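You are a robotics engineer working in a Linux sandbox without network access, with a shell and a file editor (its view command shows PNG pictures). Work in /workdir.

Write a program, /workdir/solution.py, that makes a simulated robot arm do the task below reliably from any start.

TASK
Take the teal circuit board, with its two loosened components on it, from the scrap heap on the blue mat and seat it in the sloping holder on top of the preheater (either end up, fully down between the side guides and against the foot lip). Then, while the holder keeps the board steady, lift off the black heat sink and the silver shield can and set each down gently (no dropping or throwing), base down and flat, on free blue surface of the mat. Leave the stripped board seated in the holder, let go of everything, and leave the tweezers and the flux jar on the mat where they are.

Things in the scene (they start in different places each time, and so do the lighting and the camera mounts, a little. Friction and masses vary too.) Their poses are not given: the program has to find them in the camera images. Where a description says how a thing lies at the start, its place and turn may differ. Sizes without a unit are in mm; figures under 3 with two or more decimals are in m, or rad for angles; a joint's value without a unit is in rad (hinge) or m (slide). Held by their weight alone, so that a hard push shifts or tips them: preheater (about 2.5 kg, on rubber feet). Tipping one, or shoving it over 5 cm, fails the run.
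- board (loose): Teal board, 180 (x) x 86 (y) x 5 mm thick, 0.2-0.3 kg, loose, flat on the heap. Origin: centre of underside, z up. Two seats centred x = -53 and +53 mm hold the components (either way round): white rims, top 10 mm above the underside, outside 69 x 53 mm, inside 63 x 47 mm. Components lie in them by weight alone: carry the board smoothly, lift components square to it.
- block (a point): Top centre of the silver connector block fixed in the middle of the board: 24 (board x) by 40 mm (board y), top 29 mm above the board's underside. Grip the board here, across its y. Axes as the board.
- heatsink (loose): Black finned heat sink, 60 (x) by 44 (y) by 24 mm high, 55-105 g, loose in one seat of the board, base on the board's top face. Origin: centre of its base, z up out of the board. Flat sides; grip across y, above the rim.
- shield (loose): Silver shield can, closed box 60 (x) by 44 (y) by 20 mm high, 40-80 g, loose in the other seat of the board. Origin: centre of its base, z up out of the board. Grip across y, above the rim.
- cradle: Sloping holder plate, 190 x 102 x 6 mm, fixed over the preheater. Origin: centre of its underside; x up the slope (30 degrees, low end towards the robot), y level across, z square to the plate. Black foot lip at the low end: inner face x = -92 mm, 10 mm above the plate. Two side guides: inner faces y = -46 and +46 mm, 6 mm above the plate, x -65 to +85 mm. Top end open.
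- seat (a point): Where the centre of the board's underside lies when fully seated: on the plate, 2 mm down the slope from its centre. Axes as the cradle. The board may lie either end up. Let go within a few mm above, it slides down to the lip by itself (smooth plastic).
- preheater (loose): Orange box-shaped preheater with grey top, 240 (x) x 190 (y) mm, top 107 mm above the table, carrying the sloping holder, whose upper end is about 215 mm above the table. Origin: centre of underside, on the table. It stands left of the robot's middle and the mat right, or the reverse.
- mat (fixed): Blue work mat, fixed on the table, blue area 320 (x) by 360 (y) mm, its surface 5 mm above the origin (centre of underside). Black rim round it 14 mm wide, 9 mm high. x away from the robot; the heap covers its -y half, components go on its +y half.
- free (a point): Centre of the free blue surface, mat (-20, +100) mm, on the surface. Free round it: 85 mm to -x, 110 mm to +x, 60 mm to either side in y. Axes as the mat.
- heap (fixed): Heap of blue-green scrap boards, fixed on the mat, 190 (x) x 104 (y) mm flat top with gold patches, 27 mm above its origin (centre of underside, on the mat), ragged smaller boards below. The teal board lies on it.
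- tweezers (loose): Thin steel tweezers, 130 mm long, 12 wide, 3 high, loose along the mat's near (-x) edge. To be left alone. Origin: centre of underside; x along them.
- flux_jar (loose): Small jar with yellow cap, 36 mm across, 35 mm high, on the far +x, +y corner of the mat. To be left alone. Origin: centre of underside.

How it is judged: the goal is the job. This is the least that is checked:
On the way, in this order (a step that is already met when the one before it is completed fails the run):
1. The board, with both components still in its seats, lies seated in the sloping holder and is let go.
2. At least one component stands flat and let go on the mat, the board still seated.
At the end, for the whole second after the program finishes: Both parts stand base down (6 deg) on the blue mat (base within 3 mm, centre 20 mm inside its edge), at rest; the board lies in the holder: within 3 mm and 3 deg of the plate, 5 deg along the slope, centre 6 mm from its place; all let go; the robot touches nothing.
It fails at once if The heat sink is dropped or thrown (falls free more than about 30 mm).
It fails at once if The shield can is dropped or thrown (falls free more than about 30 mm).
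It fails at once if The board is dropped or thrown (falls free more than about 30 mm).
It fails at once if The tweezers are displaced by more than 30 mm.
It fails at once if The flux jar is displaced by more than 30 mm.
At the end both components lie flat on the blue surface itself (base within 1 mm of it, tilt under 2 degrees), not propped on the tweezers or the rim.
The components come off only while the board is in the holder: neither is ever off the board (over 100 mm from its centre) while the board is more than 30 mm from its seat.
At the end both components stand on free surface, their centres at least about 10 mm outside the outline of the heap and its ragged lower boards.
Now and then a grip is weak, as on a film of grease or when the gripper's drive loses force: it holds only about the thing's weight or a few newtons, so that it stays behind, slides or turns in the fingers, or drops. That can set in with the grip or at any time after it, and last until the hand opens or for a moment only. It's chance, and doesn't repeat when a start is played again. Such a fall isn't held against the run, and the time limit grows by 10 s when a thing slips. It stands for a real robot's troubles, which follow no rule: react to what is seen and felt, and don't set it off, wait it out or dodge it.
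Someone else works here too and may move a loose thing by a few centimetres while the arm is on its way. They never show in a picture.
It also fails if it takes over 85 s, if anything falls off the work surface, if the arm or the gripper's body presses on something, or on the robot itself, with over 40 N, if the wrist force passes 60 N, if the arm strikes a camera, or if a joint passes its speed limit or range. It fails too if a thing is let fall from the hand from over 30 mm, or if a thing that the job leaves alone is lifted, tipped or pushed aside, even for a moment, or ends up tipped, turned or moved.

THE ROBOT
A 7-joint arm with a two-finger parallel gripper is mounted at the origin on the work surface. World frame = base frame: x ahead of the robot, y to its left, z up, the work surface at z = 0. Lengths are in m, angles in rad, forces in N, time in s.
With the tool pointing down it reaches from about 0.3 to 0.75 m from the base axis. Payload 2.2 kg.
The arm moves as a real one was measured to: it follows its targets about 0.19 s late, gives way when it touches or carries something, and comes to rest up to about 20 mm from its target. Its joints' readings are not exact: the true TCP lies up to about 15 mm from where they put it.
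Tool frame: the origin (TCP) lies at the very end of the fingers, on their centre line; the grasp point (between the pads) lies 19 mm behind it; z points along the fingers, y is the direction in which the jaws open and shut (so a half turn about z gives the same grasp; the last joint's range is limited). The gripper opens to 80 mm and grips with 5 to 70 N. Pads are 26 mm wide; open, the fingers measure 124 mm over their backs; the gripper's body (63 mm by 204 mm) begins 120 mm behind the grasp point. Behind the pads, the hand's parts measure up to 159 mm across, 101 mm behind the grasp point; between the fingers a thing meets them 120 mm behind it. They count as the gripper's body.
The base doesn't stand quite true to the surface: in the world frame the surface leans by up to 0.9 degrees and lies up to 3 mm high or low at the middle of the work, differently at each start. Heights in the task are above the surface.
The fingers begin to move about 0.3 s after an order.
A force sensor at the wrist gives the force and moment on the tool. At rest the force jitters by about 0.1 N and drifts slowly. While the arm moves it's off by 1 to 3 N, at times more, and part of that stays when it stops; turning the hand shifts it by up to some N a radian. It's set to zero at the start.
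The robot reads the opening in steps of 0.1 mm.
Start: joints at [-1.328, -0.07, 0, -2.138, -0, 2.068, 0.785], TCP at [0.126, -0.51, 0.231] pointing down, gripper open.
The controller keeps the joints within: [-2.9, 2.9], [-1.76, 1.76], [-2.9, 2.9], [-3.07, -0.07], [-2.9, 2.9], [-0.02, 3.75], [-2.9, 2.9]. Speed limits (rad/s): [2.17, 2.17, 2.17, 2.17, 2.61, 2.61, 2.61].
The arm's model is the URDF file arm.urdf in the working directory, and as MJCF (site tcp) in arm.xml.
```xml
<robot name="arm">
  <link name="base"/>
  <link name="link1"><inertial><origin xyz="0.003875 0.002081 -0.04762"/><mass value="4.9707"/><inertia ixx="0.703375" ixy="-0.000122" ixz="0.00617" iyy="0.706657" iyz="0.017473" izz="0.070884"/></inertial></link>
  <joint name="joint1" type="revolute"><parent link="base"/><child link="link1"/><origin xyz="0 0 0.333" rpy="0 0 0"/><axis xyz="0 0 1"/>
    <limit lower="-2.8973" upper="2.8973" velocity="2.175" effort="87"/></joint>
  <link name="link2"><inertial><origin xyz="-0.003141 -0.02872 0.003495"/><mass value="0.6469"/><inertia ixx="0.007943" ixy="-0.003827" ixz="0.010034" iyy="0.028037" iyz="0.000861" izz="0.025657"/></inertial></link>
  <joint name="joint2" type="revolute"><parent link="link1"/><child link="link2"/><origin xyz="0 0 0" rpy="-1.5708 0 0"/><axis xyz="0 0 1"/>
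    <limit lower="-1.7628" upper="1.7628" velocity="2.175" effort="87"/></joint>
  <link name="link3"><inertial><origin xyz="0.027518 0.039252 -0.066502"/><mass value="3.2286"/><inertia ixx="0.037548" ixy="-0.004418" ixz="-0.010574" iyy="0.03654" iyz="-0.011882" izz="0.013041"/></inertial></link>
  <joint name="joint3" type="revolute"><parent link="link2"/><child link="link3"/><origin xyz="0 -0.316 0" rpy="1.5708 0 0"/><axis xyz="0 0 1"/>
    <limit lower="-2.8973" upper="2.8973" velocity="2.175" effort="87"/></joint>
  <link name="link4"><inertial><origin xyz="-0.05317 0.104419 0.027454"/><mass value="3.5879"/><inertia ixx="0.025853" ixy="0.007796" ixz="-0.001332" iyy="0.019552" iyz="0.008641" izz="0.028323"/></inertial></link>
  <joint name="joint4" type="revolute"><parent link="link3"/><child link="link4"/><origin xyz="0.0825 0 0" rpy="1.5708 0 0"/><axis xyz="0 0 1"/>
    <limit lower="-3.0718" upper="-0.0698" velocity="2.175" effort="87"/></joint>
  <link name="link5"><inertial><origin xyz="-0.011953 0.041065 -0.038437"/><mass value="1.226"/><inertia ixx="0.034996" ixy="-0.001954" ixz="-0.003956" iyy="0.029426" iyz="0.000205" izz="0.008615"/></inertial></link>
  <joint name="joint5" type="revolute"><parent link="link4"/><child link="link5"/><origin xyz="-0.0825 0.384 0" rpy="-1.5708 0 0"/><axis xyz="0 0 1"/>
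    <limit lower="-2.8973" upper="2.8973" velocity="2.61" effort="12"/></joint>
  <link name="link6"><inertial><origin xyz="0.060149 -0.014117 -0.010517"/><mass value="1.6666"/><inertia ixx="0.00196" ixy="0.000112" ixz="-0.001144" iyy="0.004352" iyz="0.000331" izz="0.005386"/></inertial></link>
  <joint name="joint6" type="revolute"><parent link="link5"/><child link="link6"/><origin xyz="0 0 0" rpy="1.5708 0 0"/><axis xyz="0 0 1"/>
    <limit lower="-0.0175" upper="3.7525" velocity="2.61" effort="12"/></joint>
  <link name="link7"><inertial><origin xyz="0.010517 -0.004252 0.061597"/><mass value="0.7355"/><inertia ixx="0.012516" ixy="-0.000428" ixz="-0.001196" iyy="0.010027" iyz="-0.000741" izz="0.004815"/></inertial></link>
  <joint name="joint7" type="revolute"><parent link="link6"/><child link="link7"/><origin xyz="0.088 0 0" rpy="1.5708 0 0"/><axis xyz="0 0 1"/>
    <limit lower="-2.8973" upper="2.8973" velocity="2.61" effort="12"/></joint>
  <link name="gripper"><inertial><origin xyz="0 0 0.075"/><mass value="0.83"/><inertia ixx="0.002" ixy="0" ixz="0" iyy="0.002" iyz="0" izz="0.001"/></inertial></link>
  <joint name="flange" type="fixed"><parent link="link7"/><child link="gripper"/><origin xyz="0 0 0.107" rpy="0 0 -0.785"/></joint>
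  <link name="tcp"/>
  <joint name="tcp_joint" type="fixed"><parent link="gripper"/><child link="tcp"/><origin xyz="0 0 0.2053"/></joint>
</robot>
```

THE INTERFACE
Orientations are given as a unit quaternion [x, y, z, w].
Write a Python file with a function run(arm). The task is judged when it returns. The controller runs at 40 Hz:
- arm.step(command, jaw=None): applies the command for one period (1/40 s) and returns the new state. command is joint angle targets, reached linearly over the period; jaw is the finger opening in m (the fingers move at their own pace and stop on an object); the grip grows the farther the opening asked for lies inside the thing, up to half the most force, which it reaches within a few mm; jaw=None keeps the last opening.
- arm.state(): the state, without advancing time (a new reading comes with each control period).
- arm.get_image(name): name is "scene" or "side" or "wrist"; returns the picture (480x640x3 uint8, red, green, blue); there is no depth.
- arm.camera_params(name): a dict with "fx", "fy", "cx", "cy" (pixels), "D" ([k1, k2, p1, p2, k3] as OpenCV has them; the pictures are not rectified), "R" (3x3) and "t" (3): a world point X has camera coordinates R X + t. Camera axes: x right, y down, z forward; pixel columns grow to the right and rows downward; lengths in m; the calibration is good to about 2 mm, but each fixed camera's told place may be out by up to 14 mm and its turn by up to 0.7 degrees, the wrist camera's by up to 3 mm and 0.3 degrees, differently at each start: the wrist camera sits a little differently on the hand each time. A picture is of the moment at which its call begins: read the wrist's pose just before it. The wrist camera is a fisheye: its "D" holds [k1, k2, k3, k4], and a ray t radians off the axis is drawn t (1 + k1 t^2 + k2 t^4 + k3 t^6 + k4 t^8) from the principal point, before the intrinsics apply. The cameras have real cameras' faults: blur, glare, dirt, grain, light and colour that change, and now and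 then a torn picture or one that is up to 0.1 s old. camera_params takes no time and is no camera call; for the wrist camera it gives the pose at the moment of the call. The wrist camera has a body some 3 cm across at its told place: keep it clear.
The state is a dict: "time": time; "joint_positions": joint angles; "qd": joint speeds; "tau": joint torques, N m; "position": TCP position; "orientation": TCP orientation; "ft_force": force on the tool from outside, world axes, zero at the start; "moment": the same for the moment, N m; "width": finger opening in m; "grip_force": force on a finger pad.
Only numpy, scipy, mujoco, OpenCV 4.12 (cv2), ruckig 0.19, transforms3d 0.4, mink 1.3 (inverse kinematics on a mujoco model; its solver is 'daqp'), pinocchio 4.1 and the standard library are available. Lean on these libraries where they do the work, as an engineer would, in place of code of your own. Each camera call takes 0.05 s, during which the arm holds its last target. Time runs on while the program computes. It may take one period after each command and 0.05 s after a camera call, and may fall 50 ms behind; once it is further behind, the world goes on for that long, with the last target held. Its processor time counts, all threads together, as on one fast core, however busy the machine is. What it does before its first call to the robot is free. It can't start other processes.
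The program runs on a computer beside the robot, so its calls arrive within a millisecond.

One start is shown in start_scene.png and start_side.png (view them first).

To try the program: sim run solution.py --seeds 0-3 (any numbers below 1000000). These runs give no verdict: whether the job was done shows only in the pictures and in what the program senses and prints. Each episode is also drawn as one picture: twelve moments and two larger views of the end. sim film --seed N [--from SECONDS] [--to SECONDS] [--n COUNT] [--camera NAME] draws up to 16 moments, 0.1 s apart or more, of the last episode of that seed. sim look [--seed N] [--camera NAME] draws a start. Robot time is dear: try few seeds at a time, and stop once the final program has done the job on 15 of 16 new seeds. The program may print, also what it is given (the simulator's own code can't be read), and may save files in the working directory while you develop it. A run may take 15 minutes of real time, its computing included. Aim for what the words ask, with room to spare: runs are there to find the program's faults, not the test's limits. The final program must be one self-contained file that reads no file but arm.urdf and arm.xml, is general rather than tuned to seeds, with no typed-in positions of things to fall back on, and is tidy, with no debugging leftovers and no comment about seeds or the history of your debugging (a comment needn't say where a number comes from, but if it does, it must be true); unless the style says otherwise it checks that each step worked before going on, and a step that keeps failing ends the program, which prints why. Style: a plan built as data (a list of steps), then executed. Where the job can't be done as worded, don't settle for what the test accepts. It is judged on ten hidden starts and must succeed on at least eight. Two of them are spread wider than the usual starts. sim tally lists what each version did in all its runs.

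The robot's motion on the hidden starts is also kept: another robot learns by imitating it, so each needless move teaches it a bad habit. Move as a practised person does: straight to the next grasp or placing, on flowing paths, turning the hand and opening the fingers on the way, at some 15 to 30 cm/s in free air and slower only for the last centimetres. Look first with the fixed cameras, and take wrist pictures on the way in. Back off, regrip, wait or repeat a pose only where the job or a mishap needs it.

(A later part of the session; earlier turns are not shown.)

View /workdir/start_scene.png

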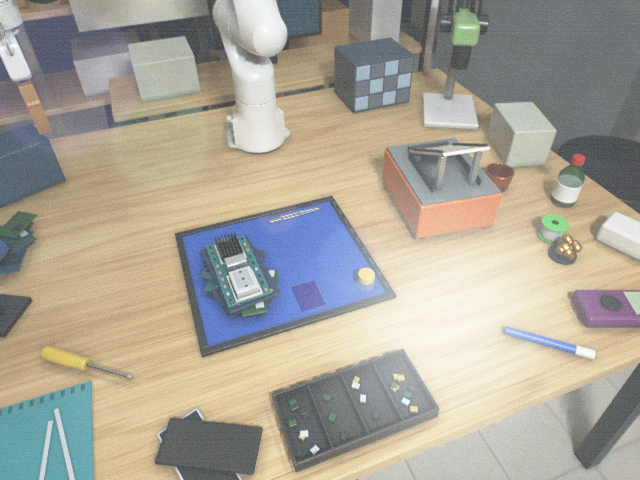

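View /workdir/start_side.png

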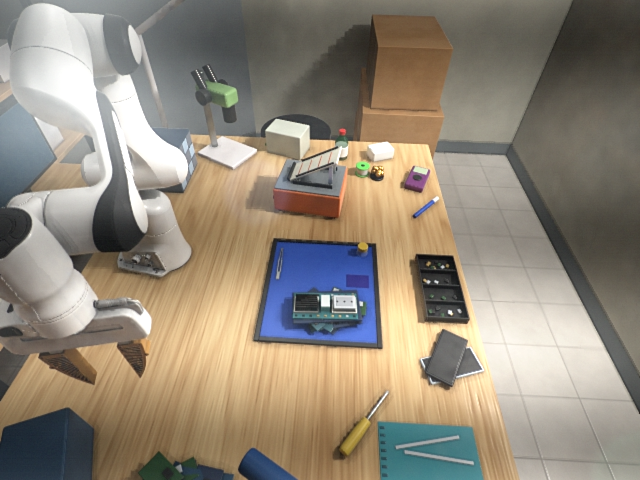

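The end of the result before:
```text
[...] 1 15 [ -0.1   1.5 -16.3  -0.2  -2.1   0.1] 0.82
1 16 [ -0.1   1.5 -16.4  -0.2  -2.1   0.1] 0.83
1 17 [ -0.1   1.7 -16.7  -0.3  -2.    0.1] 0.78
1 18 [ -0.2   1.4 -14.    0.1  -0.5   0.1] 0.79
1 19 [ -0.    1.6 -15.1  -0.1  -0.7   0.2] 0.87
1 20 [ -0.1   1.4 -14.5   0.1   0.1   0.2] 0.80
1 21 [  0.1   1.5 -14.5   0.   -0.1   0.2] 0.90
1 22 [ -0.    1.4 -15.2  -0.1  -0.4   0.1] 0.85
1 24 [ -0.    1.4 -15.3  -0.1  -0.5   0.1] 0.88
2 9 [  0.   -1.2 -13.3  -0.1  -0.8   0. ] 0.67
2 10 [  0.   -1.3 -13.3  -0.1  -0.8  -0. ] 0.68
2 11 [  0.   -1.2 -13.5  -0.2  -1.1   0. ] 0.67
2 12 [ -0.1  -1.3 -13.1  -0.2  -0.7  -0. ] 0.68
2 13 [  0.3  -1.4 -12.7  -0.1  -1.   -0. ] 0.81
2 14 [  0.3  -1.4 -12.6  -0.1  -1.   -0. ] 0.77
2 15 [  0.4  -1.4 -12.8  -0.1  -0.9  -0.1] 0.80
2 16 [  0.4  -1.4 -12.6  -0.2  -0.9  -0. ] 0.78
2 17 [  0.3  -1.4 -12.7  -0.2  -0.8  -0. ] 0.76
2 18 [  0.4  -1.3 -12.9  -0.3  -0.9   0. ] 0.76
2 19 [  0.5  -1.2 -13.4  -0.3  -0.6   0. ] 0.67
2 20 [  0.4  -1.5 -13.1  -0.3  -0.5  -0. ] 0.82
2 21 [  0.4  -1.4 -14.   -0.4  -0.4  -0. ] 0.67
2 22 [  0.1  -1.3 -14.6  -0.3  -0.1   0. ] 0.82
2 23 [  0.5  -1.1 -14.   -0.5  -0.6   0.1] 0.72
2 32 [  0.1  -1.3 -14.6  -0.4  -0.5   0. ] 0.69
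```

```bash
cd /workdir; export OMP_NUM_THREADS=1; cat > dev/stat.py <<'E'
from util import *
from collections import defaultdict
from scipy.spatial import cKDTree
V=Vision();n=sys.argv[1]
def ld(p,riding): return {**p,**{n:p['board']@T for n,T in riding.items()}}
items=[]
for sd in map(int,sys.argv[2].split(',')):
  L=pickle.load(open(f'/workdir/data/run{sd}.pkl','rb'))
  for f in L['fits']:
    if f['name']==n and f['share']>.44 and not(sd==2 and f['pic']>22): items.append((Picture(*L['pics'][f['pic']][1]),ld({**f['scene'],n:f['pose']},f['riding'])))
if n=='holder':
  log,pics=pickle.load(open('data/ex0.pkl','rb'))
  for i,T in zip((11,13,15,17,1),[shift(592,167.6,172,6.6),shift(593.5,167.4,177.3,6.9),shift(592.7,168.5,177.5,6.8),shift(592,167.6,172,6.6),shift(582,163,173,7)]):
    items.append((Picture(pics[i][3],pics[i][2],True,handT(pics[i][1]),pics[i][1]['width']),dict(mat=shift(520,-194,7,-4.2),holder=T)))
P,A,O=V.edges[n];tree=cKDTree(P);st=defaultdict(list);shs=[]
for pic,poses in items:
    T,sh=V.fit(pic,poses,n,poses[n],RESTING);poses={**poses,n:T};e=V.visible_edges(pic,poses,n);shs.append(sh)
    J,pl,me=V.measure(pic,T,e,4);w=me/(1+(pl/2.5)**2);b=w.argmax(1);r=np.arange(len(b))
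    for k,i in enumerate(tree.query(e.point)[1]):
        B,half,_,_=SHAPES[n][O[i]];l=apply(inv(B),P[i]);ax=np.abs(B[:3,:3].T@A[i]).argmax();sg=np.sign(l).astype(int);sg[ax]=0
        out=sg*(1,1,0) if (sg[:2]!=0).any() else sg
        g=J[k,:3]@B[:3,:3]@out*MM
        st[(int(O[i]),'xyz'[ax],tuple(sg.tolist()))].append((me[k,b[k]],pl[k,b[k]],pl[k,b[k]]/g if abs(g)>.3 else np.nan))
print(len(items),np.mean(shs))
for k in sorted(st):
    a=np.array(st[k]);g=a[:,0]>.25
    if len(a)>25: print(k,len(a),'seen %.2f match %.2f outward mm %.2f'%(g.mean(),(g&(abs(a[:,1])<1.2)).mean(),np.nanmedian(a[g,2]) if g.any() else 0))
E
mv dev/stat.py dev/estat.py; python -W ignore dev/estat.py holder 0,1,2,3;python -W ignore dev/estat.py board 0,1,2,3 | head -60
```

```text
27 0.5665341755428597
(0, 'x', (0, -1, -1)) 119 seen 0.16 match 0.08 outward mm 3.34
(0, 'x', (0, -1, 1)) 331 seen 0.02 match 0.01 outward mm 3.69
(0, 'x', (0, 1, -1)) 49 seen 0.41 match 0.27 outward mm 1.15
(0, 'x', (0, 1, 1)) 240 seen 0.12 match 0.03 outward mm 2.67
(0, 'y', (-1, 0, -1)) 33 seen 0.94 match 0.18 outward mm 3.77
(0, 'y', (-1, 0, 1)) 192 seen 0.43 match 0.26 outward mm 1.32
(0, 'y', (1, 0, 1)) 95 seen 0.06 match 0.01 outward mm -4.14
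(0, 'z', (1, -1, 0)) 67 seen 0.72 match 0.34 outward mm -1.69
(0, 'z', (1, 1, 0)) 33 seen 0.70 match 0.21 outward mm -2.17
(1, 'x', (0, -1, -1)) 138 seen 0.86 match 0.83 outward mm -0.54
(1, 'x', (0, -1, 1)) 395 seen 0.90 match 0.86 outward mm -0.19
(1, 'x', (0, 1, -1)) 139 seen 0.97 match 0.95 outward mm -0.05
(1, 'x', (0, 1, 1)) 355 seen 0.74 match 0.68 outward mm -0.15
(1, 'y', (-1, 0, -1)) 138 seen 0.83 match 0.82 outward mm -0.25
(1, 'y', (-1, 0, 1)) 211 seen 0.77 match 0.74 outward mm -0.38
(1, 'y', (1, 0, 1)) 164 seen 0.38 match 0.35 outward mm -0.28
(3, 'x', (0, -1, -1)) 85 seen 0.87 match 0.65 outward mm -0.46
(3, 'x', (0, -1, 1)) 202 seen 0.63 match 0.55 outward mm -0.19
(3, 'x', (0, 1, -1)) 73 seen 0.82 match 0.11 outward mm 2.62
(3, 'x', (0, 1, 1)) 184 seen 0.85 match 0.67 outward mm 0.28
(3, 'y', (1, 0, -1)) 26 seen 0.96 match 0.46 outward mm 2.62
(3, 'y', (1, 0, 1)) 300 seen 0.89 match 0.65 outward mm 0.34
(4, 'y', (-1, 0, 1)) 165 seen 0.85 match 0.74 outward mm 1.11
(4, 'y', (1, 0, -1)) 162 seen 0.99 match 0.96 outward mm -0.26
(5, 'x', (0, -1, -1)) 128 seen 0.50 match 0.42 outward mm -0.46
(5, 'x', (0, -1, 1)) 230 seen 0.95 match 0.91 outward mm -0.29
(5, 'x', (0, 1, -1)) 193 seen 0.97 match 0.82 outward mm 0.02
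(5, 'x', (0, 1, 1)) 137 seen 1.00 match 0.79 outward mm -0.16
(6, 'x', (0, -1, -1)) 215 seen 1.00 match 0.78 outward mm 0.63
(6, 'x', (0, -1, 1)) 129 seen 0.95 match 0.52 outward mm -1.13
(6, 'x', (0, 1, -1)) 119 seen 0.83 match 0.67 outward mm 0.05
(6, 'x', (0, 1, 1)) 247 seen 0.95 match 0.57 outward mm -0.45
(7, 'y', (-1, 0, 1)) 131 seen 0.99 match 0.98 outward mm 0.53
(7, 'y', (1, 0, 1)) 132 seen 1.00 match 0.90 outward mm 0.62
(8, 'y', (-1, 0, 1)) 148 seen 1.00 match 0.97 outward mm 0.50
(8, 'y', (1, 0, 1)) 148 seen 1.00 match 0.91 outward mm 0.50
(9, 'y', (-1, 0, 1)) 141 seen 0.87 match 0.81 outward mm 0.61
(9, 'y', (1, 0, 1)) 141 seen 0.87 match 0.82 outward mm 0.33
(10, 'y', (-1, 0, 1)) 141 seen 0.83 match 0.66 outward mm 0.66
(10, 'y', (1, 0, 1)) 141 seen 0.83 match 0.78 outward mm 0.35
98 0.6910836407464382
(0, 'x', (0, -1, -1)) 424 seen 0.46 match 0.12 outward mm 3.40
(0, 'x', (0, -1, 1)) 1340 seen 0.62 match 0.53 outward mm 0.26
(0, 'x', (0, 1, 1)) 1571 seen 0.66 match 0.61 outward mm 0.15
(0, 'y', (-1, 0, -1)) 56 seen 0.45 match 0.11 outward mm 3.72
(0, 'y', (-1, 0, 1)) 239 seen 0.59 match 0.41 outward mm 0.12
(0, 'y', (1, 0, -1)) 45 seen 0.91 match 0.71 outward mm 0.10
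(0, 'y', (1, 0, 1)) 1099 seen 0.70 match 0.64 outward mm 0.21
(2, 'x', (0, -1, 1)) 140 seen 0.97 match 0.94 outward mm 0.39
(2, 'x', (0, 1, 1)) 132 seen 0.98 match 0.91 outward mm 0.31
(2, 'y', (-1, 0, 1)) 314 seen 0.98 match 0.84 outward mm 0.53
(2, 'y', (1, 0, 1)) 516 seen 0.96 match 0.76 outward mm 0.48
(3, 'x', (0, -1, -1)) 199 seen 1.00 match 0.99 outward mm 0.13
(3, 'x', (0, -1, 1)) 345 seen 0.93 match 0.91 outward mm 0.34
(3, 'x', (0, 1, -1)) 68 seen 0.53 match 0.46 outward mm -0.10
(3, 'x', (0, 1, 1)) 305 seen 0.67 match 0.61 outward mm 0.51
(4, 'y', (-1, 0, -1)) 63 seen 0.78 match 0.71 outward mm 0.29
(4, 'y', (-1, 0, 1)) 79 seen 0.90 match 0.78 outward mm 0.44
(4, 'y', (1, 0, -1)) 31 seen 0.90 match 0.87 outward mm 0.51
(4, 'y', (1, 0, 1)) 57 seen 0.95 match 0.95 outward mm 0.76
(5, 'x', (0, -1, -1)) 35 seen 0.43 match 0.26 outward mm 0.28
(5, 'x', (0, -1, 1)) 55 seen 0.91 match 0.85 outward mm 0.36
(5, 'x', (0, 1, 1)) 356 seen 0.95 match 0.83 outward mm 0.44
(6, 'y', (-1, 0, -1)) 30 seen 0.43 match 0.40 outward mm 0.72
(6, 'y', (-1, 0, 1)) 270 seen 0.81 match 0.61 outward mm 0.19
(6, 'y', (1, 0, -1)) 84 seen 0.75 match 0.65 outward mm 0.12
(6, 'y', (1, 0, 1)) 86 seen 0.80 match 0.72 outward mm 0.22
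(7, 'x', (0, -1, -1)) 210 seen 0.86 match 0.85 outward mm 0.11
(7, 'x', (0, -1, 1)) 909 seen 0.98 match 0.95 outward mm 0.30
(7, 'x', (0, 1, -1)) 43 seen 0.26 match 0.21 outward mm 0.03
(7, 'x', (0, 1, 1)) 896 seen 0.48 match 0.44 outward mm 0.43
(8, 'y', (-1, 0, -1)) 73 seen 0.78 match 0.66 outward mm -0.08
(8, 'y', (-1, 0, 1)) 216 seen 0.92 match 0.81 outward mm -0.02
(8, 'y', (1, 0, 1)) 108 seen 0.64 match 0.59 outward mm 0.58
(9, 'x', (0, -1, -1)) 33 seen 0.36 match 0.33 outward mm -0.84
(9, 'x', (0, -1, 1)) 55 seen 0.56 match 0.42 outward mm 0.65
(9, 'x', (0, 1, 1)) 540 seen 0.93 match 0.91 outward mm 0.44
(10, 'y', (-1, 0, 1)) 301 seen 0.97 match 0.74 outward mm 0.60
(10, 'y', (1, 0, 1)) 557 seen 0.90 match 0.84 outward mm 0.30
(11, 'x', (0, -1, 1)) 32 seen 1.00 match 0.75 outward mm -1.50
(11, 'x', (0, 1, 1)) 26 seen 0.88 match 0.88 outward mm -0.20
(13, 'x', (0, -1, 1)) 179 seen 0.66 match 0.62 outward mm 0.63
(13, 'x', (0, 1, 1)) 166 seen 0.86 match 0.83 outward mm -0.56
(13, 'y', (-1, 0, 1)) 88 seen 0.82 match 0.64 outward mm -0.32
(13, 'y', (1, 0, 1)) 90 seen 0.93 match 0.56 outward mm 0.87
(14, 'x', (0, -1, 1)) 64 seen 0.94 match 0.89 outward mm 0.59
(14, 'x', (0, 1, 1)) 31 seen 0.90 match 0.87 outward mm 0.12
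(14, 'y', (-1, 0, 1)) 71 seen 0.90 match 0.85 outward mm 0.74
(14, 'y', (1, 0, 1)) 41 seen 0.98 match 0.88 outward mm 0.56
(15, 'x', (0, -1, 1)) 49 seen 0.78 match 0.69 outward mm 0.65
(15, 'x', (0, 1, 1)) 61 seen 0.95 match 0.90 outward mm 0.03
(15, 'y', (-1, 0, 1)) 29 seen 0.93 match 0.90 outward mm 0.53
(15, 'y', (1, 0, 1)) 28 seen 1.00 match 0.96 outward mm 0.56
(16, 'x', (0, -1, 1)) 28 seen 0.61 match 0.39 outward mm 1.07
(16, 'x', (0, 1, 1)) 27 seen 1.00 match 0.74 outward mm -0.84
(16, 'y', (-1, 0, 1)) 27 seen 0.85 match 0.85 outward mm -0.10
(16, 'y', (1, 0, 1)) 31 seen 0.94 match 0.94 outward mm 0.29
(17, 'x', (0, 1, 1)) 27 seen 0.81 match 0.78 outward mm -0.97
(17, 'y', (-1, 0, 1)) 29 seen 0.79 match 0.79 outward mm -0.01
(17, 'y', (1, 0, 1)) 29 seen 0.86 match 0.86 outward mm 0.18
```

```bash
cd /workdir; export OMP_NUM_THREADS=1; cat > dev/t9.py <<'E'
import sys;sys.argv=['','holder','0,1,2,3']
src=open('/workdir/dev/estat.py').read();exec(src[:src.index('P,A,O=')])
import solution as S
def build(p):
    B=shift(p['dx'],0,-p['h'])
    S.SHAPES['holder']=[box(pm(120),pm(95),(6,p['ot']-.3),ORANGE,B,edges=False),box(pm(120),pm(95),(p['ot']-.3,p['ot']),p['lc'],B,edges=False),box(pm(120-p['ix']),pm(95-p['iy']),(p['ot'],107),p['gc'],B),
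    box((-40, 85), pm(54), (107, 108), SHADOW, B, edges=False),
    box(pm(95),pm(51),(0,6),p['cc'],CRADLE),box((-92-p['lip'],-92),pm(51),(6,16),BLACK,CRADLE),
    *[box((-65,85),(s*46,s*(46+p['g'])),(6,12),BLACK,CRADLE) for s in(-1,1)],*[box(pm(p['rw'],x),pm(35),(6,6.2),RED,CRADLE) for x in(-60,-20,20,60)]]
    return Vision()
def ev(p):
    V=build(p);o=[]
    for pic,poses in items:
        T,sh=V.fit(pic,poses,n,poses[n],RESTING);e=V.visible_edges(pic,{**poses,n:T},n);J,pl,me=V.measure(pic,T,e,3)
        o.append((sh,np.mean((np.minimum(me/.4,1)*np.exp(-pl**2/1.)).max(1))))
    return np.mean(o,0)
p=dict(dx=-9.5,h=165.5,ot=104,lip=7,g=5.01,rw=1.4,ix=4,iy=4,lc=(220,145,100),gc=GREY,cc=CREAM)
for it in range(2):
  for k,vals in dict(dx=np.arange(-12,-6,1.),h=np.arange(163,168.1,1),ot=[98,100,102,103,104,105],lip=[5,6,7,8],g=[4,4.5,5.01,5.5,6],ix=[2,3,4,5,6],iy=[3,4,5,6],lc=[ORANGE,(220,145,100),WOOD],gc=[GREY,(125,128,135),(105,108,112)],cc=[CREAM,(220,220,210),(200,200,192)]).items():
    sc=np.array([ev({**p,k:v}) for v in vals]);p[k]=vals[np.argmax(sc.sum(1))];print(k,p[k],sc[:,0]*100,sc[:,1]*100)
E
python -W ignore dev/t9.py
```

```text
dx -10.0 [70.8 73.7 74.7 74.  73.2 71.7] [66.2 67.9 69.4 69.6 68.2 66.4]
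h 166.0 [71.9 73.6 74.5 74.7 74.9 73.7] [66.4 67.9 69.1 69.4 68.6 68. ]
ot 105 [71.1 72.7 73.2 73.6 74.7 75.6] [67.5 68.1 68.5 68.6 69.4 69.8]
lip 8 [74.5 74.9 75.6 75.7] [68.7 69.3 69.8 69.8]
g 4 [77.6 77.  75.7 77.5 76.3] [71.7 71.7 69.8 69.8 69.6]
ix 4 [74.6 77.1 77.6 77.5 76.3] [69.  70.4 71.7 71.2 69.8]
iy 5 [75.7 77.6 78.  75.8] [68.2 71.7 71.3 69.4]
lc (220, 145, 100) [74.6 78.  74.6] [69.  71.3 69.4]
gc (145, 148, 155) [78.  75.7 73.2] [71.3 69.5 67.1]
cc (240, 238, 225) [78.  77.6 73.6] [71.3 71.  69.6]
dx -9.0 [72.8 75.6 78.  77.5 77.  74.9] [67.8 69.4 71.3 71.9 70.6 68.6]
h 165.0 [76.  77.3 78.2 77.5 76.4 75.3] [69.9 71.3 71.9 71.9 70.4 70. ]
ot 105 [75.8 76.6 77.2 76.8 77.5 78.2] [70.4 71.  71.6 71.5 71.7 71.9]
lip 7 [77.7 77.9 78.  78.2] [71.3 72.  72.4 71.9]
g 4 [78.  77.2 76.7 75.6 74.9] [72.4 71.5 70.1 70.1 68.9]
ix 4 [72.9 76.4 78.  77.4 77. ] [69.  70.5 72.4 72.9 71.7]
iy 5 [73.3 77.4 78.  76.6] [66.7 71.  72.4 71.2]
lc (220, 145, 100) [74.7 78.  75.5] [69.9 72.4 70.2]
gc (145, 148, 155) [78.  75.9 73.5] [72.4 70.5 68. ]
cc (240, 238, 225) [78.  78.2 73.4] [72.4 72.1 71. ]
```

```bash
cd /workdir; export OMP_NUM_THREADS=1; python - <<'E'
import sys;sys.path.insert(0,'dev');from ed import edit
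edit(("SEAT_HEIGHT = 165.5\nBOX = shift(-9.5,","SEAT_HEIGHT = 165.3\nBOX = shift(-9.3,"),
("""box(pm(120), pm(95), (6, 104), ORANGE, BOX),
               box(pm(116), pm(91), (104, 107), GREY, BOX),""","""box(pm(120), pm(95), (6, 104.7), ORANGE, BOX, edges=False),
               box(pm(120), pm(95), (104.7, 105), LIT_ORANGE, BOX, edges=False),
               box(pm(115.5), pm(90.5), (105, 107), GREY, BOX),"""),
("box((-98, -92)","box((-99, -92)"),("s * 51.2","s * 50.5"),("box(pm(1, x), pm(35)","box(pm(1.4, x), pm(35)"),
("GOLD, UNKNOWN = (215, 185, 115), (np.nan,) * 3","GOLD, LIT_ORANGE, UNKNOWN = (215, 185, 115), (220, 145, 100), (np.nan,) * 3"),
("        self.trim = np.zeros(7)     # torque the model misses","        self.trim = np.array([-.3, -1.2, .3, .95, -.1, 0, 0])       # torque the model misses; refined on the way"),
("""    def stop(self):
        self.hold(self.path[-1 - self.DELAY])
""","""    def stop(self):
        \"\"\"Stops on the spot if slow enough for that, else runs out smoothly.\"\"\"
        if self.speed > 0.15:
            for _ in self.WINDOW:
                self.advance()
        self.hold(self.path[-1 - self.DELAY])
"""),
("""    def line(self, aim, speed, each=None):
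        return self.follow([numbers(aim())], speed, aim, each)
""","""    def line(self, aim, speed, each=None):
        self.follow([numbers(aim())], speed, aim, each)

    def withdraw(self, height, speed, each=None):
        \"\"\"Moves back along the fingers by `height` millimetres.\"\"\"
        self.follow([numbers(matrix(self.lead) @ shift(z=height))], speed, each=each)

    def settle(self, each=None):
        self.until(lambda: False, (len(self.WINDOW) + self.DELAY) * PERIOD, each=each)
"""),
("return rise > 5 or rise > 1.3 and -self.lag @ back > 1.2 * MM and self.speed < 0.6 * CREEP","held_back = -self.lag @ back > 1 * MM\n            return self.speed < 0.6 * CREEP and (rise > 4 or rise > 1.8 and held_back)"),
("    def correlate(self","""    def ground(self, picture, poses, x, y):
        \"\"\"The modelled surface at (x, y), as a pose whose z is square to it.\"\"\"
        self.arrange(picture, poses)
        normal, geom = np.zeros(3), np.zeros(1, np.int32)
        top = np.array([x, y, 0.3])
        drop = mujoco.mj_ray(self.model, self.data, top, np.array([0, 0, -1.]), None, True, -1, geom, normal)
        if geom[0] >= self.first['left'] or normal[2] < 0.5:
            drop, normal = top[2], np.array([0, 0, 1.])
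        T = np.eye(4)
        T[:3, :3] = Rotation.align_vectors(normal, (0, 0, 1))[0].as_matrix()
        T[:3, 3] = x, y, max(top[2] - drop, poses['mat'][2, 3])
        return T

    def correlate(self"""),
)
s=open('solution.py').read()
a=s.index("def arch(")
s=s[:a]+'''def clearance(poses, moving, obstacles):
    """For each hand pose, the least distance from the `moving` points to the obstacles."""
    boxes = [(pose @ T, half) for name, pose in obstacles.items() for T, half, _, _ in SHAPES[name]
             if np.prod(half) > 1e-6]
    local = inv(np.array([T for T, _ in boxes])) @ poses[:, None]
    halves = np.array([half for _, half in boxes])[:, :, None]
    beyond = np.maximum(np.abs(local[..., :3, :3] @ moving.T + local[..., :3, 3:]) - halves, 0)
    return np.sqrt(np.sum(beyond ** 2, 2).min((1, 2)))


def arch(start, goal, moving, obstacles):
    """The lowest curve from `start` to `goal` that keeps the `moving` points clear of the obstacles."""
    a, b = numbers(start), numbers(goal)
    span = np.linalg.norm(b[:3] - a[:3])
    u = np.linspace(0, 1, 25)[:, None]
    for top in max(a[2], b[2]) + np.arange(-0.05, 0.2, 0.025):
        rise = start[:3, 2] * max(top - a[2], 0)
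        fall = goal[:3, 2] * max(top - b[2], 0.15 * span)
        xyz = ((1 - u) ** 3 * a[:3] + 3 * (1 - u) ** 2 * u * (a[:3] + rise)
               + 3 * (1 - u) * u ** 2 * (b[:3] + fall) + u ** 3 * b[:3])
        run = np.r_[0, np.cumsum(np.linalg.norm(np.diff(xyz, axis=0), axis=1))]
        turned = np.clip(run / (0.9 * run[-1] + 1e-9), 0, 1)[:, None]
        curve = np.c_[xyz, a[3:] + (b[3:] - a[3:]) * turned]
        room = clearance(matrix(curve[::2]), moving, obstacles)
        near_ends = np.minimum(0.8 * room[0] + 0.1 * run, 0.8 * room[-1] + 0.1 * (run[-1] - run))
        if np.all(room >= np.minimum(0.04, near_ends[::2])):
            break
    return curve[1:]


# ---------------------------------------------------------------- the job
class Mishap(Exception):
    """A step did not work, but may at another try."""


class DeadEnd(Exception):
    """The job cannot be finished from here."""


def apart(a, b):
    """How far two sightings differ, with less regard to height, which a camera above sees poorly."""
    return np.linalg.norm(numbers(inv(a) @ b) * (1, 1, .4, .1, 0, 0))


class Track:
    """Sightings of one thing. Those made nearby, lately and at low speed count most."""

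    def __init__(self, pose):
        self.pose, self.sightings = pose, []
        self.surprise = np.inf      # how far from the estimate the last look found it

    def add(self, pose, doubt, hand, drift=0.04):
        self.sightings = self.sightings[-7:] + [(numbers(pose), doubt, hand.time, hand.travelled)]
        poses, doubts, times, places = map(np.array, zip(*self.sightings))
        weights = (doubts + 1.5 * MM * (hand.time - times) + drift * (hand.travelled - places)) ** -2.
        middle = np.quantile(poses, 0.5, axis=0, weights=weights, method='inverted_cdf')
        weights /= (1 + np.sum(((poses - middle) * SIZE / (5 * MM)) ** 2, 1)) ** 2
        self.pose = matrix(np.average(poses, 0, weights))

    def recent(self, hand):
        return bool(self.sightings) and hand.time - self.sightings[-1][2] < 1

    def steady(self, hand, within):
        return self.recent(hand) and self.surprise < within * MM


Kind = namedtuple('Kind', 'width tips weight')
KINDS = {'board': Kind(40, 12, 3.8),     # width gripped and fingertips' height over the base, mm; weight, N
         'heatsink': Kind(44, 9, 0.8),
         'shield': Kind(44, 8.5, 0.6)}
OPEN = 70 * MM
MATCH, SURE = 0.42, 0.62      # shares of matching edges: for a sighting, and to search no further

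BENCH = [shift(x, y) for x in (340, 480, 620, 740) for y in range(-420, 421, 140)]
BENCH_STEPS = grid(x=(60, 20), y=(60, 20), yaw=(30, 15))
HEAP_STEPS = grid(x=(72, 6), y=(42, 6), yaw=(42, 7))
WIDE_STEPS = grid(x=(56, 8), y=(56, 8), yaw=(12, 6))
MEDIUM_STEPS = grid(x=(20, 5), y=(20, 5), yaw=(9, 3))
FINE_STEPS = grid(x=(6, 2), y=(6, 2), yaw=(4, 2))
FALLEN_STEPS = grid(x=(18, 6), y=(18, 6), yaw=(90, 10))
NEARBY = [twists(x=(6, 6), y=(10, 1), z=(10, 5), yaw=(3, 1)), twists(x=(14, 1), z=(9, 3)),
          twists(x=(3, 1), y=(2, 1), z=(6, 3), yaw=(1, 1))]
NEARBY_LEVEL = [twists(y=(10, 1), yaw=(3, .5)), twists(x=(14, 1), y=(1, 1))]
FARTHER = [twists(y=(44, 1), yaw=(12, 1)), twists(x=(44, 1), y=(2, 1)), twists(x=(3, 1), y=(4, 1), yaw=(2, 1))]
SLIPPED = [twists(x=(12, 1.5), z=(15, 3), pitch=(24, 3))]

# How far a fit may stray from its first guess: x, y, z in mm, then about x, y, z in degrees.
RESTING = np.array([20, 20, 20, .5, .5, 10]) * UNITS
LEVEL = np.array([20, 20, .2, .1, .1, 10]) * UNITS
FALLEN = np.array([20, 20, 2, 2, 2, 10]) * UNITS
GRIPPED = np.array([1, 2, .2, .1, .1, 1]) * UNITS
SLIDING = np.array([5, 2, 5, .3, 5, 1]) * UNITS


class Job:
    """The robot's knowledge of the bench, and the steps it can take."""

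    def __init__(self):
        self.hand, self.vision = Hand(), Vision()
        self.tracks = {}        # poses in the world, or in the hand for the thing held
        self.riding = {}        # components still on the board: their poses on it
        self.done = set()       # things that lie where they belong
        self.held = self.lost = None
        self.grip = None        # the held thing's pose in the hand, as gripped or since it last slid
        self.firm = 0.          # when the grip last had its full force
        self.slid = False
        self.centring = 0.      # where, in mm across the jaws, the camera sees a gripped thing
        self.looked, self.pending = -np.inf, iter(())

    def scene(self, hand=None):
        poses = {name: track.pose for name, track in self.tracks.items()}
        if self.held:
            poses[self.held] = (self.hand.pose if hand is None else hand) @ poses[self.held]
        return self.loaded(poses)

    def loaded(self, poses):
        return {**poses, **{name: poses['board'] @ T for name, T in self.riding.items()}}

    def without(self, name):
        gone = {name, *self.riding} if name == 'board' else {name}
        return {other: pose for other, pose in self.scene().items() if other not in gone}

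    def where(self, name):
        return self.scene()[name]

    def misfit(self):
        """The board's offset from its seat, in mm and degrees."""
        return numbers(inv(self.where('holder') @ SLOPE) @ self.where('board')) / UNITS

    def on_free_surface(self, name):
        x, y, z, _, pitch, roll = numbers(inv(self.where('mat')) @ self.where(name)) / UNITS
        return -75 < x < 60 and 65 < y < 135 and abs(z - 5) < 9 and np.hypot(pitch, roll) < 6

    # -------- looking; the generators pause between fits, so that the arm is not kept waiting
    def refine(self, picture, poses, name, start, votes, sigma):
        def at(pose):
            return self.loaded({**poses, name: pose})
        guess = self.vision.vote(picture, at(start), name, votes, 56 if votes is FARTHER else 24)
        return self.vision.fit(picture, at(guess), name, guess, sigma)

    def sight(self, picture, name):
        """Updates the track of a resting thing, searching around if it is not where expected."""
        poses, track, speed = self.scene(picture.hand), self.tracks[name], self.hand.speed
        covered = name == 'holder' and np.linalg.norm((inv(track.pose) @ poses['board'])[:2, 3]) < 0.07
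        # Small or mostly hidden things do not show their height; it is kept as known.
        votes, sigma = (NEARBY_LEVEL, LEVEL) if covered or name not in ('mat', 'holder', 'board') else (NEARBY, RESTING)
        pose, share = self.refine(picture, poses, name, track.pose, votes, sigma)
        if share < SURE:
            yield
            rough, _ = self.vision.scan([picture], poses, name, WIDE_STEPS, 7)
            for start, search in ((rough, votes), (track.pose, FARTHER)):
                yield
                other, other_share = self.refine(picture, poses, name, start, search, sigma)
                if other_share > share + 0.08:
                    pose, share = other, other_share
        surprise = apart(track.pose, pose)
        moved = surprise > 5 * MM + 0.11 * speed      # more than an old picture can explain
        if share < MATCH + 0.1 * moved:
            track.surprise = np.inf
            return
        if moved:
            if name == 'board' and name in self.done:
                self.tracks['holder'] = Track(pose @ inv(track.pose) @ self.where('holder'))
            track.sightings = []
        track.surprise = surprise
        track.add(pose, 0.015 * np.sum((pose[:3, 3] - picture.eye) ** 2) + 0.03 * speed, self.hand)

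    def sight_held(self, picture):
        """Updates the board's pose in the hand."""
        poses = self.scene(picture.hand)
        pose, share = self.vision.fit(picture, poses, 'board', picture.hand @ self.grip, GRIPPED)
        if share < SURE:
            yield
            other, other_share = self.refine(picture, poses, 'board', poses['board'], SLIPPED, SLIDING)
            _, _, z, _, pitch, _ = np.abs(numbers(inv(pose) @ other) / UNITS)
            if other_share > max(share + 0.15, 0.55):
                pose, share, self.grip = other, other_share, inv(picture.hand) @ other
                self.tracks['board'].sightings = []
                self.slid = self.slid or z > 6 or pitch > 7
        if share > MATCH:
            self.tracks['board'].add(inv(picture.hand) @ pose, 0.3 * MM, self.hand, drift=0)

    def in_view(self, name):
        x, y, z = (inv(self.hand.pose) @ self.where(name))[:3, 3]
        return np.hypot(x - 0.06, y) < min(1.1 * (0.19 - z), 0.35)

    def look(self, names):
        picture = self.hand.picture('wrist')
        self.looked = self.hand.time
        for name in names:
            yield from self.sight_held(picture) if name == self.held else self.sight(picture, name)
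            yield

    def watch(self, *names, every=0.25, check=None):
        """What to do each period on the way: mind the grip, and now and then look at these things."""
        hand = self.hand

        def each():
            if hand.state['grip_force'] > 15:
                self.firm = hand.time
            if self.held and hand.state['width'] < (KINDS[self.held].width - 6) * MM:
                self.lost, name = self.held, self.held
                self.change_hands(name, None)
                raise Mishap(f'the {name} slipped out of the fingers')
            if np.linalg.norm(hand.forces[-1]) > 22:
                raise Mishap('the hand ran into something')
            if next(self.pending, True) and hand.time > self.looked + every:
                seen = list(filter(self.in_view, names))
                if seen:
                    self.pending = self.look(seen)
                    next(self.pending)
            if check:
                check()
        return each

    def change_hands(self, name, holder):
        """Notes that a thing is now held (`holder` is its name) or no longer (None)."""
        pose = self.where(name)
        self.tracks[name] = Track(inv(self.hand.pose) @ pose if holder else pose)
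        self.held, self.grip, self.slid, self.pending = holder, self.tracks[name].pose, False, iter(())
        self.hand.load = KINDS[name].weight if holder else 0.

    def stays(self, name, within):
        """A check that a thing does not move while the hand closes in on it."""
        start = self.where(name)

        def check():
            if apart(start, self.where(name)) > within * MM:
                raise Mishap(f'the {name} has been moved')
        return check

    # -------- moving things
    def travel(self, aim, speed, each):
        """Swings over whatever lies between the hand and `aim()`."""
        moving = HAND_OUTLINE
        if self.held:
            moving = np.r_[moving, apply(self.tracks[self.held].pose, OUTLINES[self.held])]
        self.hand.follow(arch(matrix(self.hand.lead), aim(), moving, self.without(self.held)), speed, aim, each)

    def release(self):
        hand, width = self.hand, KINDS[self.held].width * MM
        hand.jaw = OPEN
        hand.until(lambda: hand.state['width'] > width + 0.5 * MM, 0.8)
        self.change_hands(self.held, None)
        hand.hold(hand.state['joint_positions'])
        hand.free = True
        if not hand.until(lambda: hand.state['width'] > width + 8 * MM, 1):
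            raise DeadEnd('the fingers do not open')

    def lower(self, place, speed, each):
        """Carries the held thing to rest at `place()`, and lets go once it is felt to stand."""
        hand = self.hand

        def at(z):
            return lambda: place() @ shift(z=z) @ inv(self.tracks[self.held].pose)

        self.travel(at(45), speed, each)
        hand.line(at(8), NEAR, each)
        if not hand.touch(at(-25)(), self.watch()):
            raise Mishap(f'the {self.held} met nothing to stand on')
        self.release()

    def find(self, name):
        """Searches below the hand for a thing that slipped out of it."""
        hand, vision = self.hand, self.vision
        picture = hand.picture('wrist')
        for other in {'mat', 'board', 'holder'} - {name}:
            if self.in_view(other):
                deque(self.sight(picture, other))
        poses, (x, y) = self.without(name), self.where(name)[:2, 3]
        offsets = np.arange(-0.16, 0.161, 0.04)
        places = [vision.ground(picture, poses, x + dx, y + dy) for dx in offsets for dy in offsets]
        rough = [vision.scan([picture], self.loaded({**poses, name: T}), name, FALLEN_STEPS, 5, 14) for T in places]
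        starts = [T for T, _ in sorted(rough, key=lambda found: -found[1])[:6]] + [self.origin]
        results = []
        for T in starts:
            T, _ = vision.scan([picture], self.loaded({**poses, name: T}), name, FINE_STEPS, 3)
            T, share = self.refine(picture, poses, name, T, NEARBY if name == 'board' else NEARBY_LEVEL, FALLEN)
            _, likeness = vision.scan([picture], self.loaded({**poses, name: T}), name, grid(), 3)
            results.append((share + likeness, T))
        score, pose = max(results, key=lambda result: result[0])
        if score < 1.05:
            return False
        if name != 'board' and abs(numbers(pose)[3]) > np.pi / 2:
            pose = pose @ shift(yaw=180)
        self.tracks[name] = Track(pose)
        if name == 'board':
            self.count_components(picture)
        elif self.seat_of and apart(pose, self.where('board') @ self.seat_of) < 5 * MM:
            del self.tracks[name]
            self.riding[name] = self.seat_of
        elif self.on_free_surface(name):
            self.done.add(name)
        return True

    def count_components(self, picture):
        poses = self.scene()
        _, whole = self.vision.scan([picture], poses, 'board', grid(), 3)
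        for name in self.riding:
            if self.vision.scan([picture], self.without(name), 'board', grid(), 3)[1] > whole + 0.03:
                raise DeadEnd(f'the {name} has fallen off the board')

    def recover(self):
        """After a mishap: stops, gets clear, and finds what was dropped."""
        hand = self.hand
        hand.stop()
        hand.free, self.pending = True, iter(())
        if not self.held:
            hand.jaw = OPEN
            hand.until(lambda: hand.state['width'] > OPEN - 12 * MM, 1)
        if self.tracks:
            hand.withdraw(35, NEAR)
        for height in (0, 70, 50):
            if self.lost:
                hand.withdraw(height, 2 * NEAR)
                hand.settle()
                if self.find(self.lost):
                    self.lost = None
        if self.lost:
            raise DeadEnd(f'the {self.lost} was dropped and is not to be found lying flat')

    # -------- steps
@SURVEY@
    def pick(self, name):
        """Grips a thing and lifts it square to whatever it lies on."""
        hand, kind = self.hand, KINDS[name]
        landmark = 'board' if name in self.riding else name
        track = self.tracks[landmark]

        def above(height):
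            return lambda: self.where(name) @ shift(0, -self.centring, kind.tips + height)

        def offset():
            return np.abs((inv(above(0)()) @ hand.pose)[:3, 3]) / MM

        around = {other: pose for other, pose in self.without(name).items() if other == 'holder'}
        if clearance(above(0)()[None], HAND_OUTLINE, around)[0] < 1 * MM:
            raise DeadEnd(f'the {name} lies where the hand cannot get at it')
        hand.jaw = OPEN
        if np.any(offset() > (70, 7, 50)):      # else the open fingers can slide straight there
            self.travel(above(45), FAST, self.watch(landmark))
            if not hand.until(lambda: track.recent(hand), 2, above(45), self.watch(landmark)):
                self.lost = landmark
                raise Mishap(f'the {landmark} is not where it was expected')
        each = self.watch(landmark, check=self.stays(landmark, 12))
        hand.line(above(0), 1.3 * NEAR, each)
        if not hand.until(lambda: track.steady(hand, 4) and np.all(offset() < (7, 4, 18)), 2, above(0), each):
            raise Mishap(f'the hand did not get to the {name}')

        hand.jaw = (kind.width - 14) * MM
        hand.until(lambda: hand.state['width'] < (kind.width + 8) * MM, 1.5, above(0), self.watch())
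        hand.free = False
        firm = hand.until(lambda: hand.state['grip_force'] > 22, 0.5)
        if not firm or abs(hand.state['width'] / MM - kind.width + 1) > 3.5:
            raise Mishap(f'the fingers got no firm grip on the {name}')
        hand.hold(hand.state['joint_positions'])
        hand.free, self.origin = True, self.where(name)
        self.change_hands(name, name)
        self.seat_of = self.riding.pop(name, None)
        hand.withdraw(30, NEAR, self.watch('board'))

    def seat(self, name):
        """Lays the held board between the holder's guides and lets go."""
        hand, holder = self.hand, self.tracks['holder']

        def at(x, z):
            return lambda: holder.pose @ SLOPE @ shift(x, 0, z) @ inv(self.tracks[name].pose)

        def insecure():
            here = hand.pose[:3, 3]
            way_back, way_on = (np.linalg.norm(T[:3, 3] - here) for T in (self.origin, holder.pose))
            return (self.slid or hand.time > self.firm + 0.3) and way_back < way_on

        def lined_up():
            x, y, z, yaw, pitch, roll = self.misfit()
            return (holder.steady(hand, 3) and z < 24 and 2 < x < 11
                    and abs(y) + 1.4 * abs(yaw) < 1.8 and max(abs(pitch), abs(roll)) < 2)

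        each = self.watch('holder', name)
        self.travel(at(-15, 45), CARRY, lambda: each() or insecure())
        if insecure():
            self.lower(lambda: self.origin, CARRY, self.watch(name))
            raise Mishap('the grip on the board was weak, so it was put back')
        if not hand.until(lambda: holder.recent(hand), 1.5, at(-15, 45), each):
            raise Mishap('the holder is not where it was expected')
        each = self.watch('holder', name, check=self.stays('holder', 10))
        hand.line(at(7, 14), NEAR, each)
        if not hand.until(lined_up, 1.5, at(7, 14), each):
            raise Mishap('the board did not line up with the holder')
        if not hand.touch(at(-2, -20)(), self.watch('holder', check=self.stays('holder', 6))):
            raise Mishap('the board did not meet the holder')
        self.centring = self.tracks[name].pose[1, 3] / MM
        print('contact', self.misfit())
        self.release()
        self.riding = {part: shift(-1.3) @ T for part, T in self.riding.items()}
        if not hand.until(self.lies_seated, 1.2, each=self.watch(name, 'holder')):
            print('unseated', self.misfit())
            raise Mishap('the board does not lie in its seat')
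        print('seated', self.misfit())
        self.done.add(name)

    def lies_seated(self):
        seen = all(self.tracks[name].recent(self.hand) for name in ('board', 'holder'))
        return seen and np.all(np.abs(self.misfit()) < (4.5, 4.5, 4.5, 3, 2.2, 2.2))

    def set_down(self, name):
        """Stands the held component on free surface of the mat and lets go."""
        others = [(inv(self.where('mat')) @ self.where(other))[0, 3] / MM for other in self.done - {'board'}]
        x = 35 if not others else others[0] - 80 if others[0] > -5 else others[0] + 80
        self.lower(lambda: self.where('mat') @ shift(np.clip(x, -80, 65), 100, 5), FAST, self.watch('mat', every=0.4))
        print('contact', numbers(inv(self.where('mat')) @ self.where(name)) / UNITS)
        hand, track, each = self.hand, self.tracks[name], self.watch(name)
        self.origin, self.seat_of = track.pose, None
        hand.withdraw(35, 2 * NEAR, each)
        if not hand.until(lambda: track.recent(hand) and self.on_free_surface(name), 1.2, each=each):
            self.lost = name
            raise Mishap(f'the {name} does not stand where it was set down')
        self.done.add(name)

    def finish(self):
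        self.hand.withdraw(25, 2 * NEAR)
        self.hand.settle()


# ---------------------------------------------------------------- the plan
# A step that handles a thing is skipped once that thing lies where it belongs.
Step = namedtuple('Step', 'action things needs_grip', defaults=((), False))
PLAN = [Step(Job.survey),
        Step(Job.pick, ['board']),
        Step(Job.seat, ['board'], needs_grip=True),
        Step(Job.pick, ['heatsink']),
        Step(Job.set_down, ['heatsink'], needs_grip=True),
        Step(Job.pick, ['shield']),
        Step(Job.set_down, ['shield'], needs_grip=True),
        Step(Job.finish)]
TRIES = 4


def run(arm):
    job = Job()
    job.hand.connect(arm)
    index, failures = 0, [0] * len(PLAN)
    try:
        while index < len(PLAN):
            step = PLAN[index]
            try:
                if job.done.isdisjoint(step.things):
                    step.action(job, *step.things)
                index += 1
            except Mishap as mishap:
                print(f'{job.hand.time:.1f} s: {mishap}')
                failures[index] += 1
                if failures[index] == TRIES:
                    raise DeadEnd(f'step {step.action.__name__} failed {TRIES} times; last, {mishap}')
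                job.recover()
                if step.needs_grip and not job.held:
                    index -= 1
                elif job.held and not step.needs_grip:
                    index += 1
    except DeadEnd as reason:
        print(f'Stopped: {reason}')
    else:
        print('Done: the board is seated and both components stand on the mat.')
'''.replace("@SURVEY@",s[s.index("    def survey"):s.index("    def pick")].rstrip()+"\n")
s=s.replace("RESTING * (1, 1, .03, .1, .1, 1))","LEVEL)").replace("elif self.seat_of and","elif self.seat_of is not None and")
s=s.replace("        self.firm = 0. ","        self.origin = self.seat_of = None       # where it was taken from: in the world, and on the board\n        self.firm = 0. ")
open('solution.py','w').write(s)
s=open('dev/rec.py').read()
a=s.index("    ob=S.Job.best_fit");b=s.index("    def wrap")
s=s[:a]+'''    J=[];oi=S.Job.__init__
    def ji(j): oi(j);J.append(j)
    S.Job.__init__=ji
    of=S.Vision.fit
    def ft(v,pic,poses,name,*a):
        r=of(v,pic,poses,name,*a);j=J[0]
        if j.tracks: L['fits'].append(dict(pic=pic.id,name=name,pose=r[0],share=r[1],scene=poses,held=j.held,riding=dict(j.riding),speed=j.hand.speed,ms=0))
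        return r
    S.Vision.fit=ft
'''+s[b:]
s=s.replace("('travel','release')","('travel','release','recover','find')")
open('dev/rec.py','w').write(s)
s=open('dev/ov.py').read().replace("for f in fs:","for f in sorted(fs,key=lambda f:f['share']):");open('dev/ov.py','w').write(s)
E
cat > dev/kin.py <<'E'
from util import *
import solution as S
class Fake:
    def __init__(s): s.q=np.array([-1.328,-.07,0,-2.138,0,2.068,.785]);s.t=0;s.Q=[];s.h=None
    def state(s): return dict(time=s.t,joint_positions=s.q)
rng=np.random.default_rng(1);np.set_printoptions(precision=2)
for k in range(30):
    j=Job();h=j.hand;f=Fake();h.arm=f;h.hold(f.q);Q=[];E=[];P=[]
    def cmd(): f.t+=PERIOD;Q.append(h.ik.q);P.append(matrix(h.WINDOW@np.array(h.trail)));E.append(np.linalg.norm(h.ik.get_transform_frame_to_world('tcp','site').translation()-P[-1][:3,3]))
    h.command=cmd;sg=rng.choice([-1,1])
    hx,hy,hyaw=rng.choice([390,430,550,680]),sg*rng.uniform(130,360),rng.uniform(-18,18);mx,my=rng.uniform(380,640),hy-sg*rng.uniform(330,560);my=np.clip(my,-320,320)
    H=shift(hx,hy,165,hyaw);M=shift(mx,my,0,rng.uniform(-8,8));B=M@shift(10,-85,32,rng.uniform(-30,30));ob=dict(holder=H,mat=M,heap=B);G=shift(z=12)
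    def tr(goal,held=None,v=FAST):
        mv=HAND_OUTLINE if not held else np.r_[HAND_OUTLINE,apply(inv(G),OUTLINES[held])];n=len(P)
        h.follow(arch(matrix(h.lead),goal@shift(z=45),mv,ob),v);c=clearance(np.array(P[n+20:]),mv,ob).min() if len(P)>n+20 else 1;h.follow([numbers(goal)],NEAR);[h.advance() for _ in range(20)];C.append(c*1e3)
    C=[];tr(B@G);h.withdraw(30,NEAR);tr(H@SLOPE@G,'board',CARRY);ob['board']=H@SLOPE
    h.follow([numbers(H@SLOPE@shift(-53,0,14))],.12);[h.advance() for _ in range(20)];h.withdraw(30,NEAR);tr(M@shift(35,100,14),'shield');h.withdraw(35,.18)
    tr(H@SLOPE@shift(53,0,14));h.withdraw(30,NEAR);tr(M@shift(-45,100,14),'shield')
    Q=np.array(Q);print(np.round([hx,hy,hyaw,mx,my]),'v',abs(np.diff(Q,axis=0)).max(0)*40,'q4 %.2f q6 %.2f q7 %.2f err %.1f zmax %.2f'%(Q[:,3].min(),Q[:,5].max(),abs(Q[:,6]).max(),max(E)*1e3,max(p[2,3] for p in P)),np.round(C),'%.1f'%f.t)
E
python dev/kin.py
```

```text
[ 550. -349.  -13.  627.   53.] v [0.82 0.7  0.79 0.79 0.9  0.42 1.15] q4 -2.52 q6 2.88 q7 1.11 err 0.0 zmax 0.26 [74. 38. 34. 60. 41.] 18.5
[ 430. -256.  -17.  576.  197.] v [0.8  0.8  0.69 0.96 0.5  0.46 0.69] q4 -3.00 q6 3.04 q7 1.44 err 0.0 zmax 0.27 [56. 45. 34. 62. 42.] 19.7
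[ 430. -234.  -13.  485.  142.] v [0.77 0.81 0.8  0.75 1.2  0.57 0.81] q4 -3.01 q6 3.02 q7 1.44 err 0.0 zmax 0.26 [48. 41. 35. 59. 40.] 18.0
[ 430. -242.   17.  630.  255.] v [0.88 0.92 0.95 1.16 0.67 0.43 0.96] q4 -2.81 q6 2.69 q7 1.42 err 0.0 zmax 0.27 [46. 38. 16. 53. 20.] 21.1
[ 390.  353.    1.  410. -120.] v [0.75 0.83 1.01 0.46 0.65 0.74 0.98] q4 -2.91 q6 2.77 q7 1.85 err 0.0 zmax 0.25 [100.  64.  32.  52.  41.] 17.4
[ 680.  139.    1.  499. -205.] v [0.9  0.61 0.79 0.49 1.23 0.59 1.4 ] q4 -2.53 q6 2.97 q7 1.48 err 0.0 zmax 0.25 [100.  69.  28.  56.  40.] 16.2
[ 550. -190.   12.  512.  258.] v [0.89 0.77 1.05 0.76 0.76 0.33 1.2 ] q4 -2.70 q6 2.83 q7 1.53 err 0.0 zmax 0.26 [92. 36. 32. 60. 25.] 19.2
[ 680.  287.   10.  430. -227.] v [0.56 0.64 0.41 0.68 0.68 0.66 0.73] q4 -2.69 q6 2.91 q7 1.49 err 0.0 zmax 0.26 [105.  69.  35.  67.  41.] 18.0
[ 680. -328.   14.  503.   65.] v [0.88 0.64 0.83 0.8  0.73 0.54 1.24] q4 -2.56 q6 2.63 q7 1.33 err 0.0 zmax 0.26 [98. 57. 35. 59. 41.] 18.3
[ 550. -322.   -8.  436.  155.] v [0.57 0.71 0.77 0.56 0.92 0.61 0.99] q4 -2.71 q6 2.85 q7 1.36 err 0.0 zmax 0.27 [99. 66. 30. 65. 40.] 19.6
[ 390.  241.   14.  490. -225.] v [0.86 1.06 0.99 0.7  1.5  0.94 0.99] q4 -3.01 q6 2.94 q7 1.15 err 7.7 zmax 0.26 [103.  69.  32.  53.  40.] 17.4
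[ 680. -320.   14.  552.   66.] v [0.84 0.62 0.77 0.73 0.61 0.5  1.04] q4 -2.47 q6 2.60 q7 1.09 err 0.0 zmax 0.26 [98. 43. 38. 59. 42.] 18.2
[ 680.  144.   12.  423. -272.] v [0.53 0.62 0.41 0.51 0.5  0.65 0.64] q4 -2.67 q6 3.03 q7 0.85 err 0.0 zmax 0.26 [100.  71.  35.  66.  43.] 17.1
[ 390.  221.  -18.  448. -206.] v [0.73 0.88 0.98 0.56 0.28 0.55 0.97] q4 -2.95 q6 2.72 q7 1.93 err 0.0 zmax 0.26 [103.  41.  19.  39.  25.] 16.9
[ 430.  297.    6.  492. -233.] v [0.78 0.8  0.89 0.6  0.51 0.55 0.87] q4 -2.87 q6 2.92 q7 1.59 err 0.0 zmax 0.26 [100.  69.  34.  55.  42.] 18.3
[ 430. -255.  -11.  639.  131.] v [0.79 0.89 0.76 1.07 0.63 0.52 0.77] q4 -2.97 q6 2.99 q7 1.41 err 0.0 zmax 0.26 [50. 39. 27. 60. 19.] 19.1
[ 430.  306.    7.  413. -111.] v [0.74 0.8  0.84 0.41 0.59 0.67 0.83] q4 -2.89 q6 2.93 q7 1.59 err 0.0 zmax 0.25 [101.  68.  32.  49.  38.] 16.5
[ 430.  265.   12.  569. -149.] v [0.75 0.84 0.79 0.8  0.3  0.64 0.63] q4 -2.96 q6 3.00 q7 1.32 err 0.0 zmax 0.25 [98. 59. 24. 49. 36.] 17.2
[ 390. -177.   -8.  462.  225.] v [1.5  1.5  1.48 1.09 1.5  1.49 1.05] q4 -3.01 q6 2.84 q7 1.73 err 10.9 zmax 0.26 [35. 40. 37. 59. 42.] 18.9
[ 680.  312.    9.  535. -229.] v [0.8  0.58 0.5  0.62 0.72 0.52 0.94] q4 -2.39 q6 2.87 q7 1.58 err 0.0 zmax 0.26 [102.  70.  28.  62.  41.] 18.3
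[ 390.  242.  -10.  415. -204.] v [0.72 0.88 1.06 0.52 0.48 0.71 1.05] q4 -2.97 q6 2.76 q7 1.83 err 0.0 zmax 0.25 [102.  51.  23.  48.  36.] 16.8
[ 680.  251.  -13.  631. -171.] v [0.88 0.64 0.6  0.6  0.89 0.4  1.32] q4 -2.22 q6 2.67 q7 2.05 err 0.0 zmax 0.25 [97. 56. 27. 49. 40.] 17.3
[390. 299. -11. 482. -85.] v [0.77 0.82 1.06 0.48 0.4  0.51 1.09] q4 -2.83 q6 2.72 q7 2.00 err 0.0 zmax 0.26 [99. 41. 20. 41. 27.] 16.8
[ 680.  274.    7.  516. -127.] v [0.89 0.57 0.72 0.59 1.01 0.52 1.19] q4 -2.49 q6 2.88 q7 1.61 err 0.0 zmax 0.25 [99. 71. 24. 58. 41.] 16.9
[ 390.  357.    9.  474. -120.] v [0.73 0.78 0.83 0.51 0.56 0.58 0.82] q4 -2.87 q6 2.87 q7 1.69 err 0.0 zmax 0.26 [101.  67.  32.  53.  41.] 17.6
[ 550.  134.   -0.  633. -262.] v [0.78 0.87 0.85 0.92 0.59 0.8  0.96] q4 -2.80 q6 3.05 q7 1.44 err 0.0 zmax 0.25 [100.  49.  28.  40.  35.] 16.9
[ 390.  338.  -17.  459. -222.] v [0.75 0.79 1.03 0.51 0.56 0.59 1.03] q4 -2.89 q6 2.71 q7 2.12 err 0.0 zmax 0.26 [102.  53.  22.  46.  26.] 18.8
[ 550. -315.    5.  474.  190.] v [1.   0.84 0.88 0.59 1.15 0.47 1.26] q4 -2.69 q6 2.69 q7 1.63 err 0.0 zmax 0.27 [100.  58.  34.  63.  43.] 19.7
[ 430. -240.  -13.  438.  220.] v [0.82 0.81 0.79 0.76 1.5  0.5  1.27] q4 -3.01 q6 3.02 q7 1.63 err 0.2 zmax 0.26 [76. 55. 26. 63. 40.] 19.1
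[550. 328.   8. 536. -68.] v [0.74 0.68 0.86 0.48 1.11 0.46 1.36] q4 -2.53 q6 2.85 q7 1.96 err 0.0 zmax 0.25 [98. 65. 33. 48. 38.] 16.5
```

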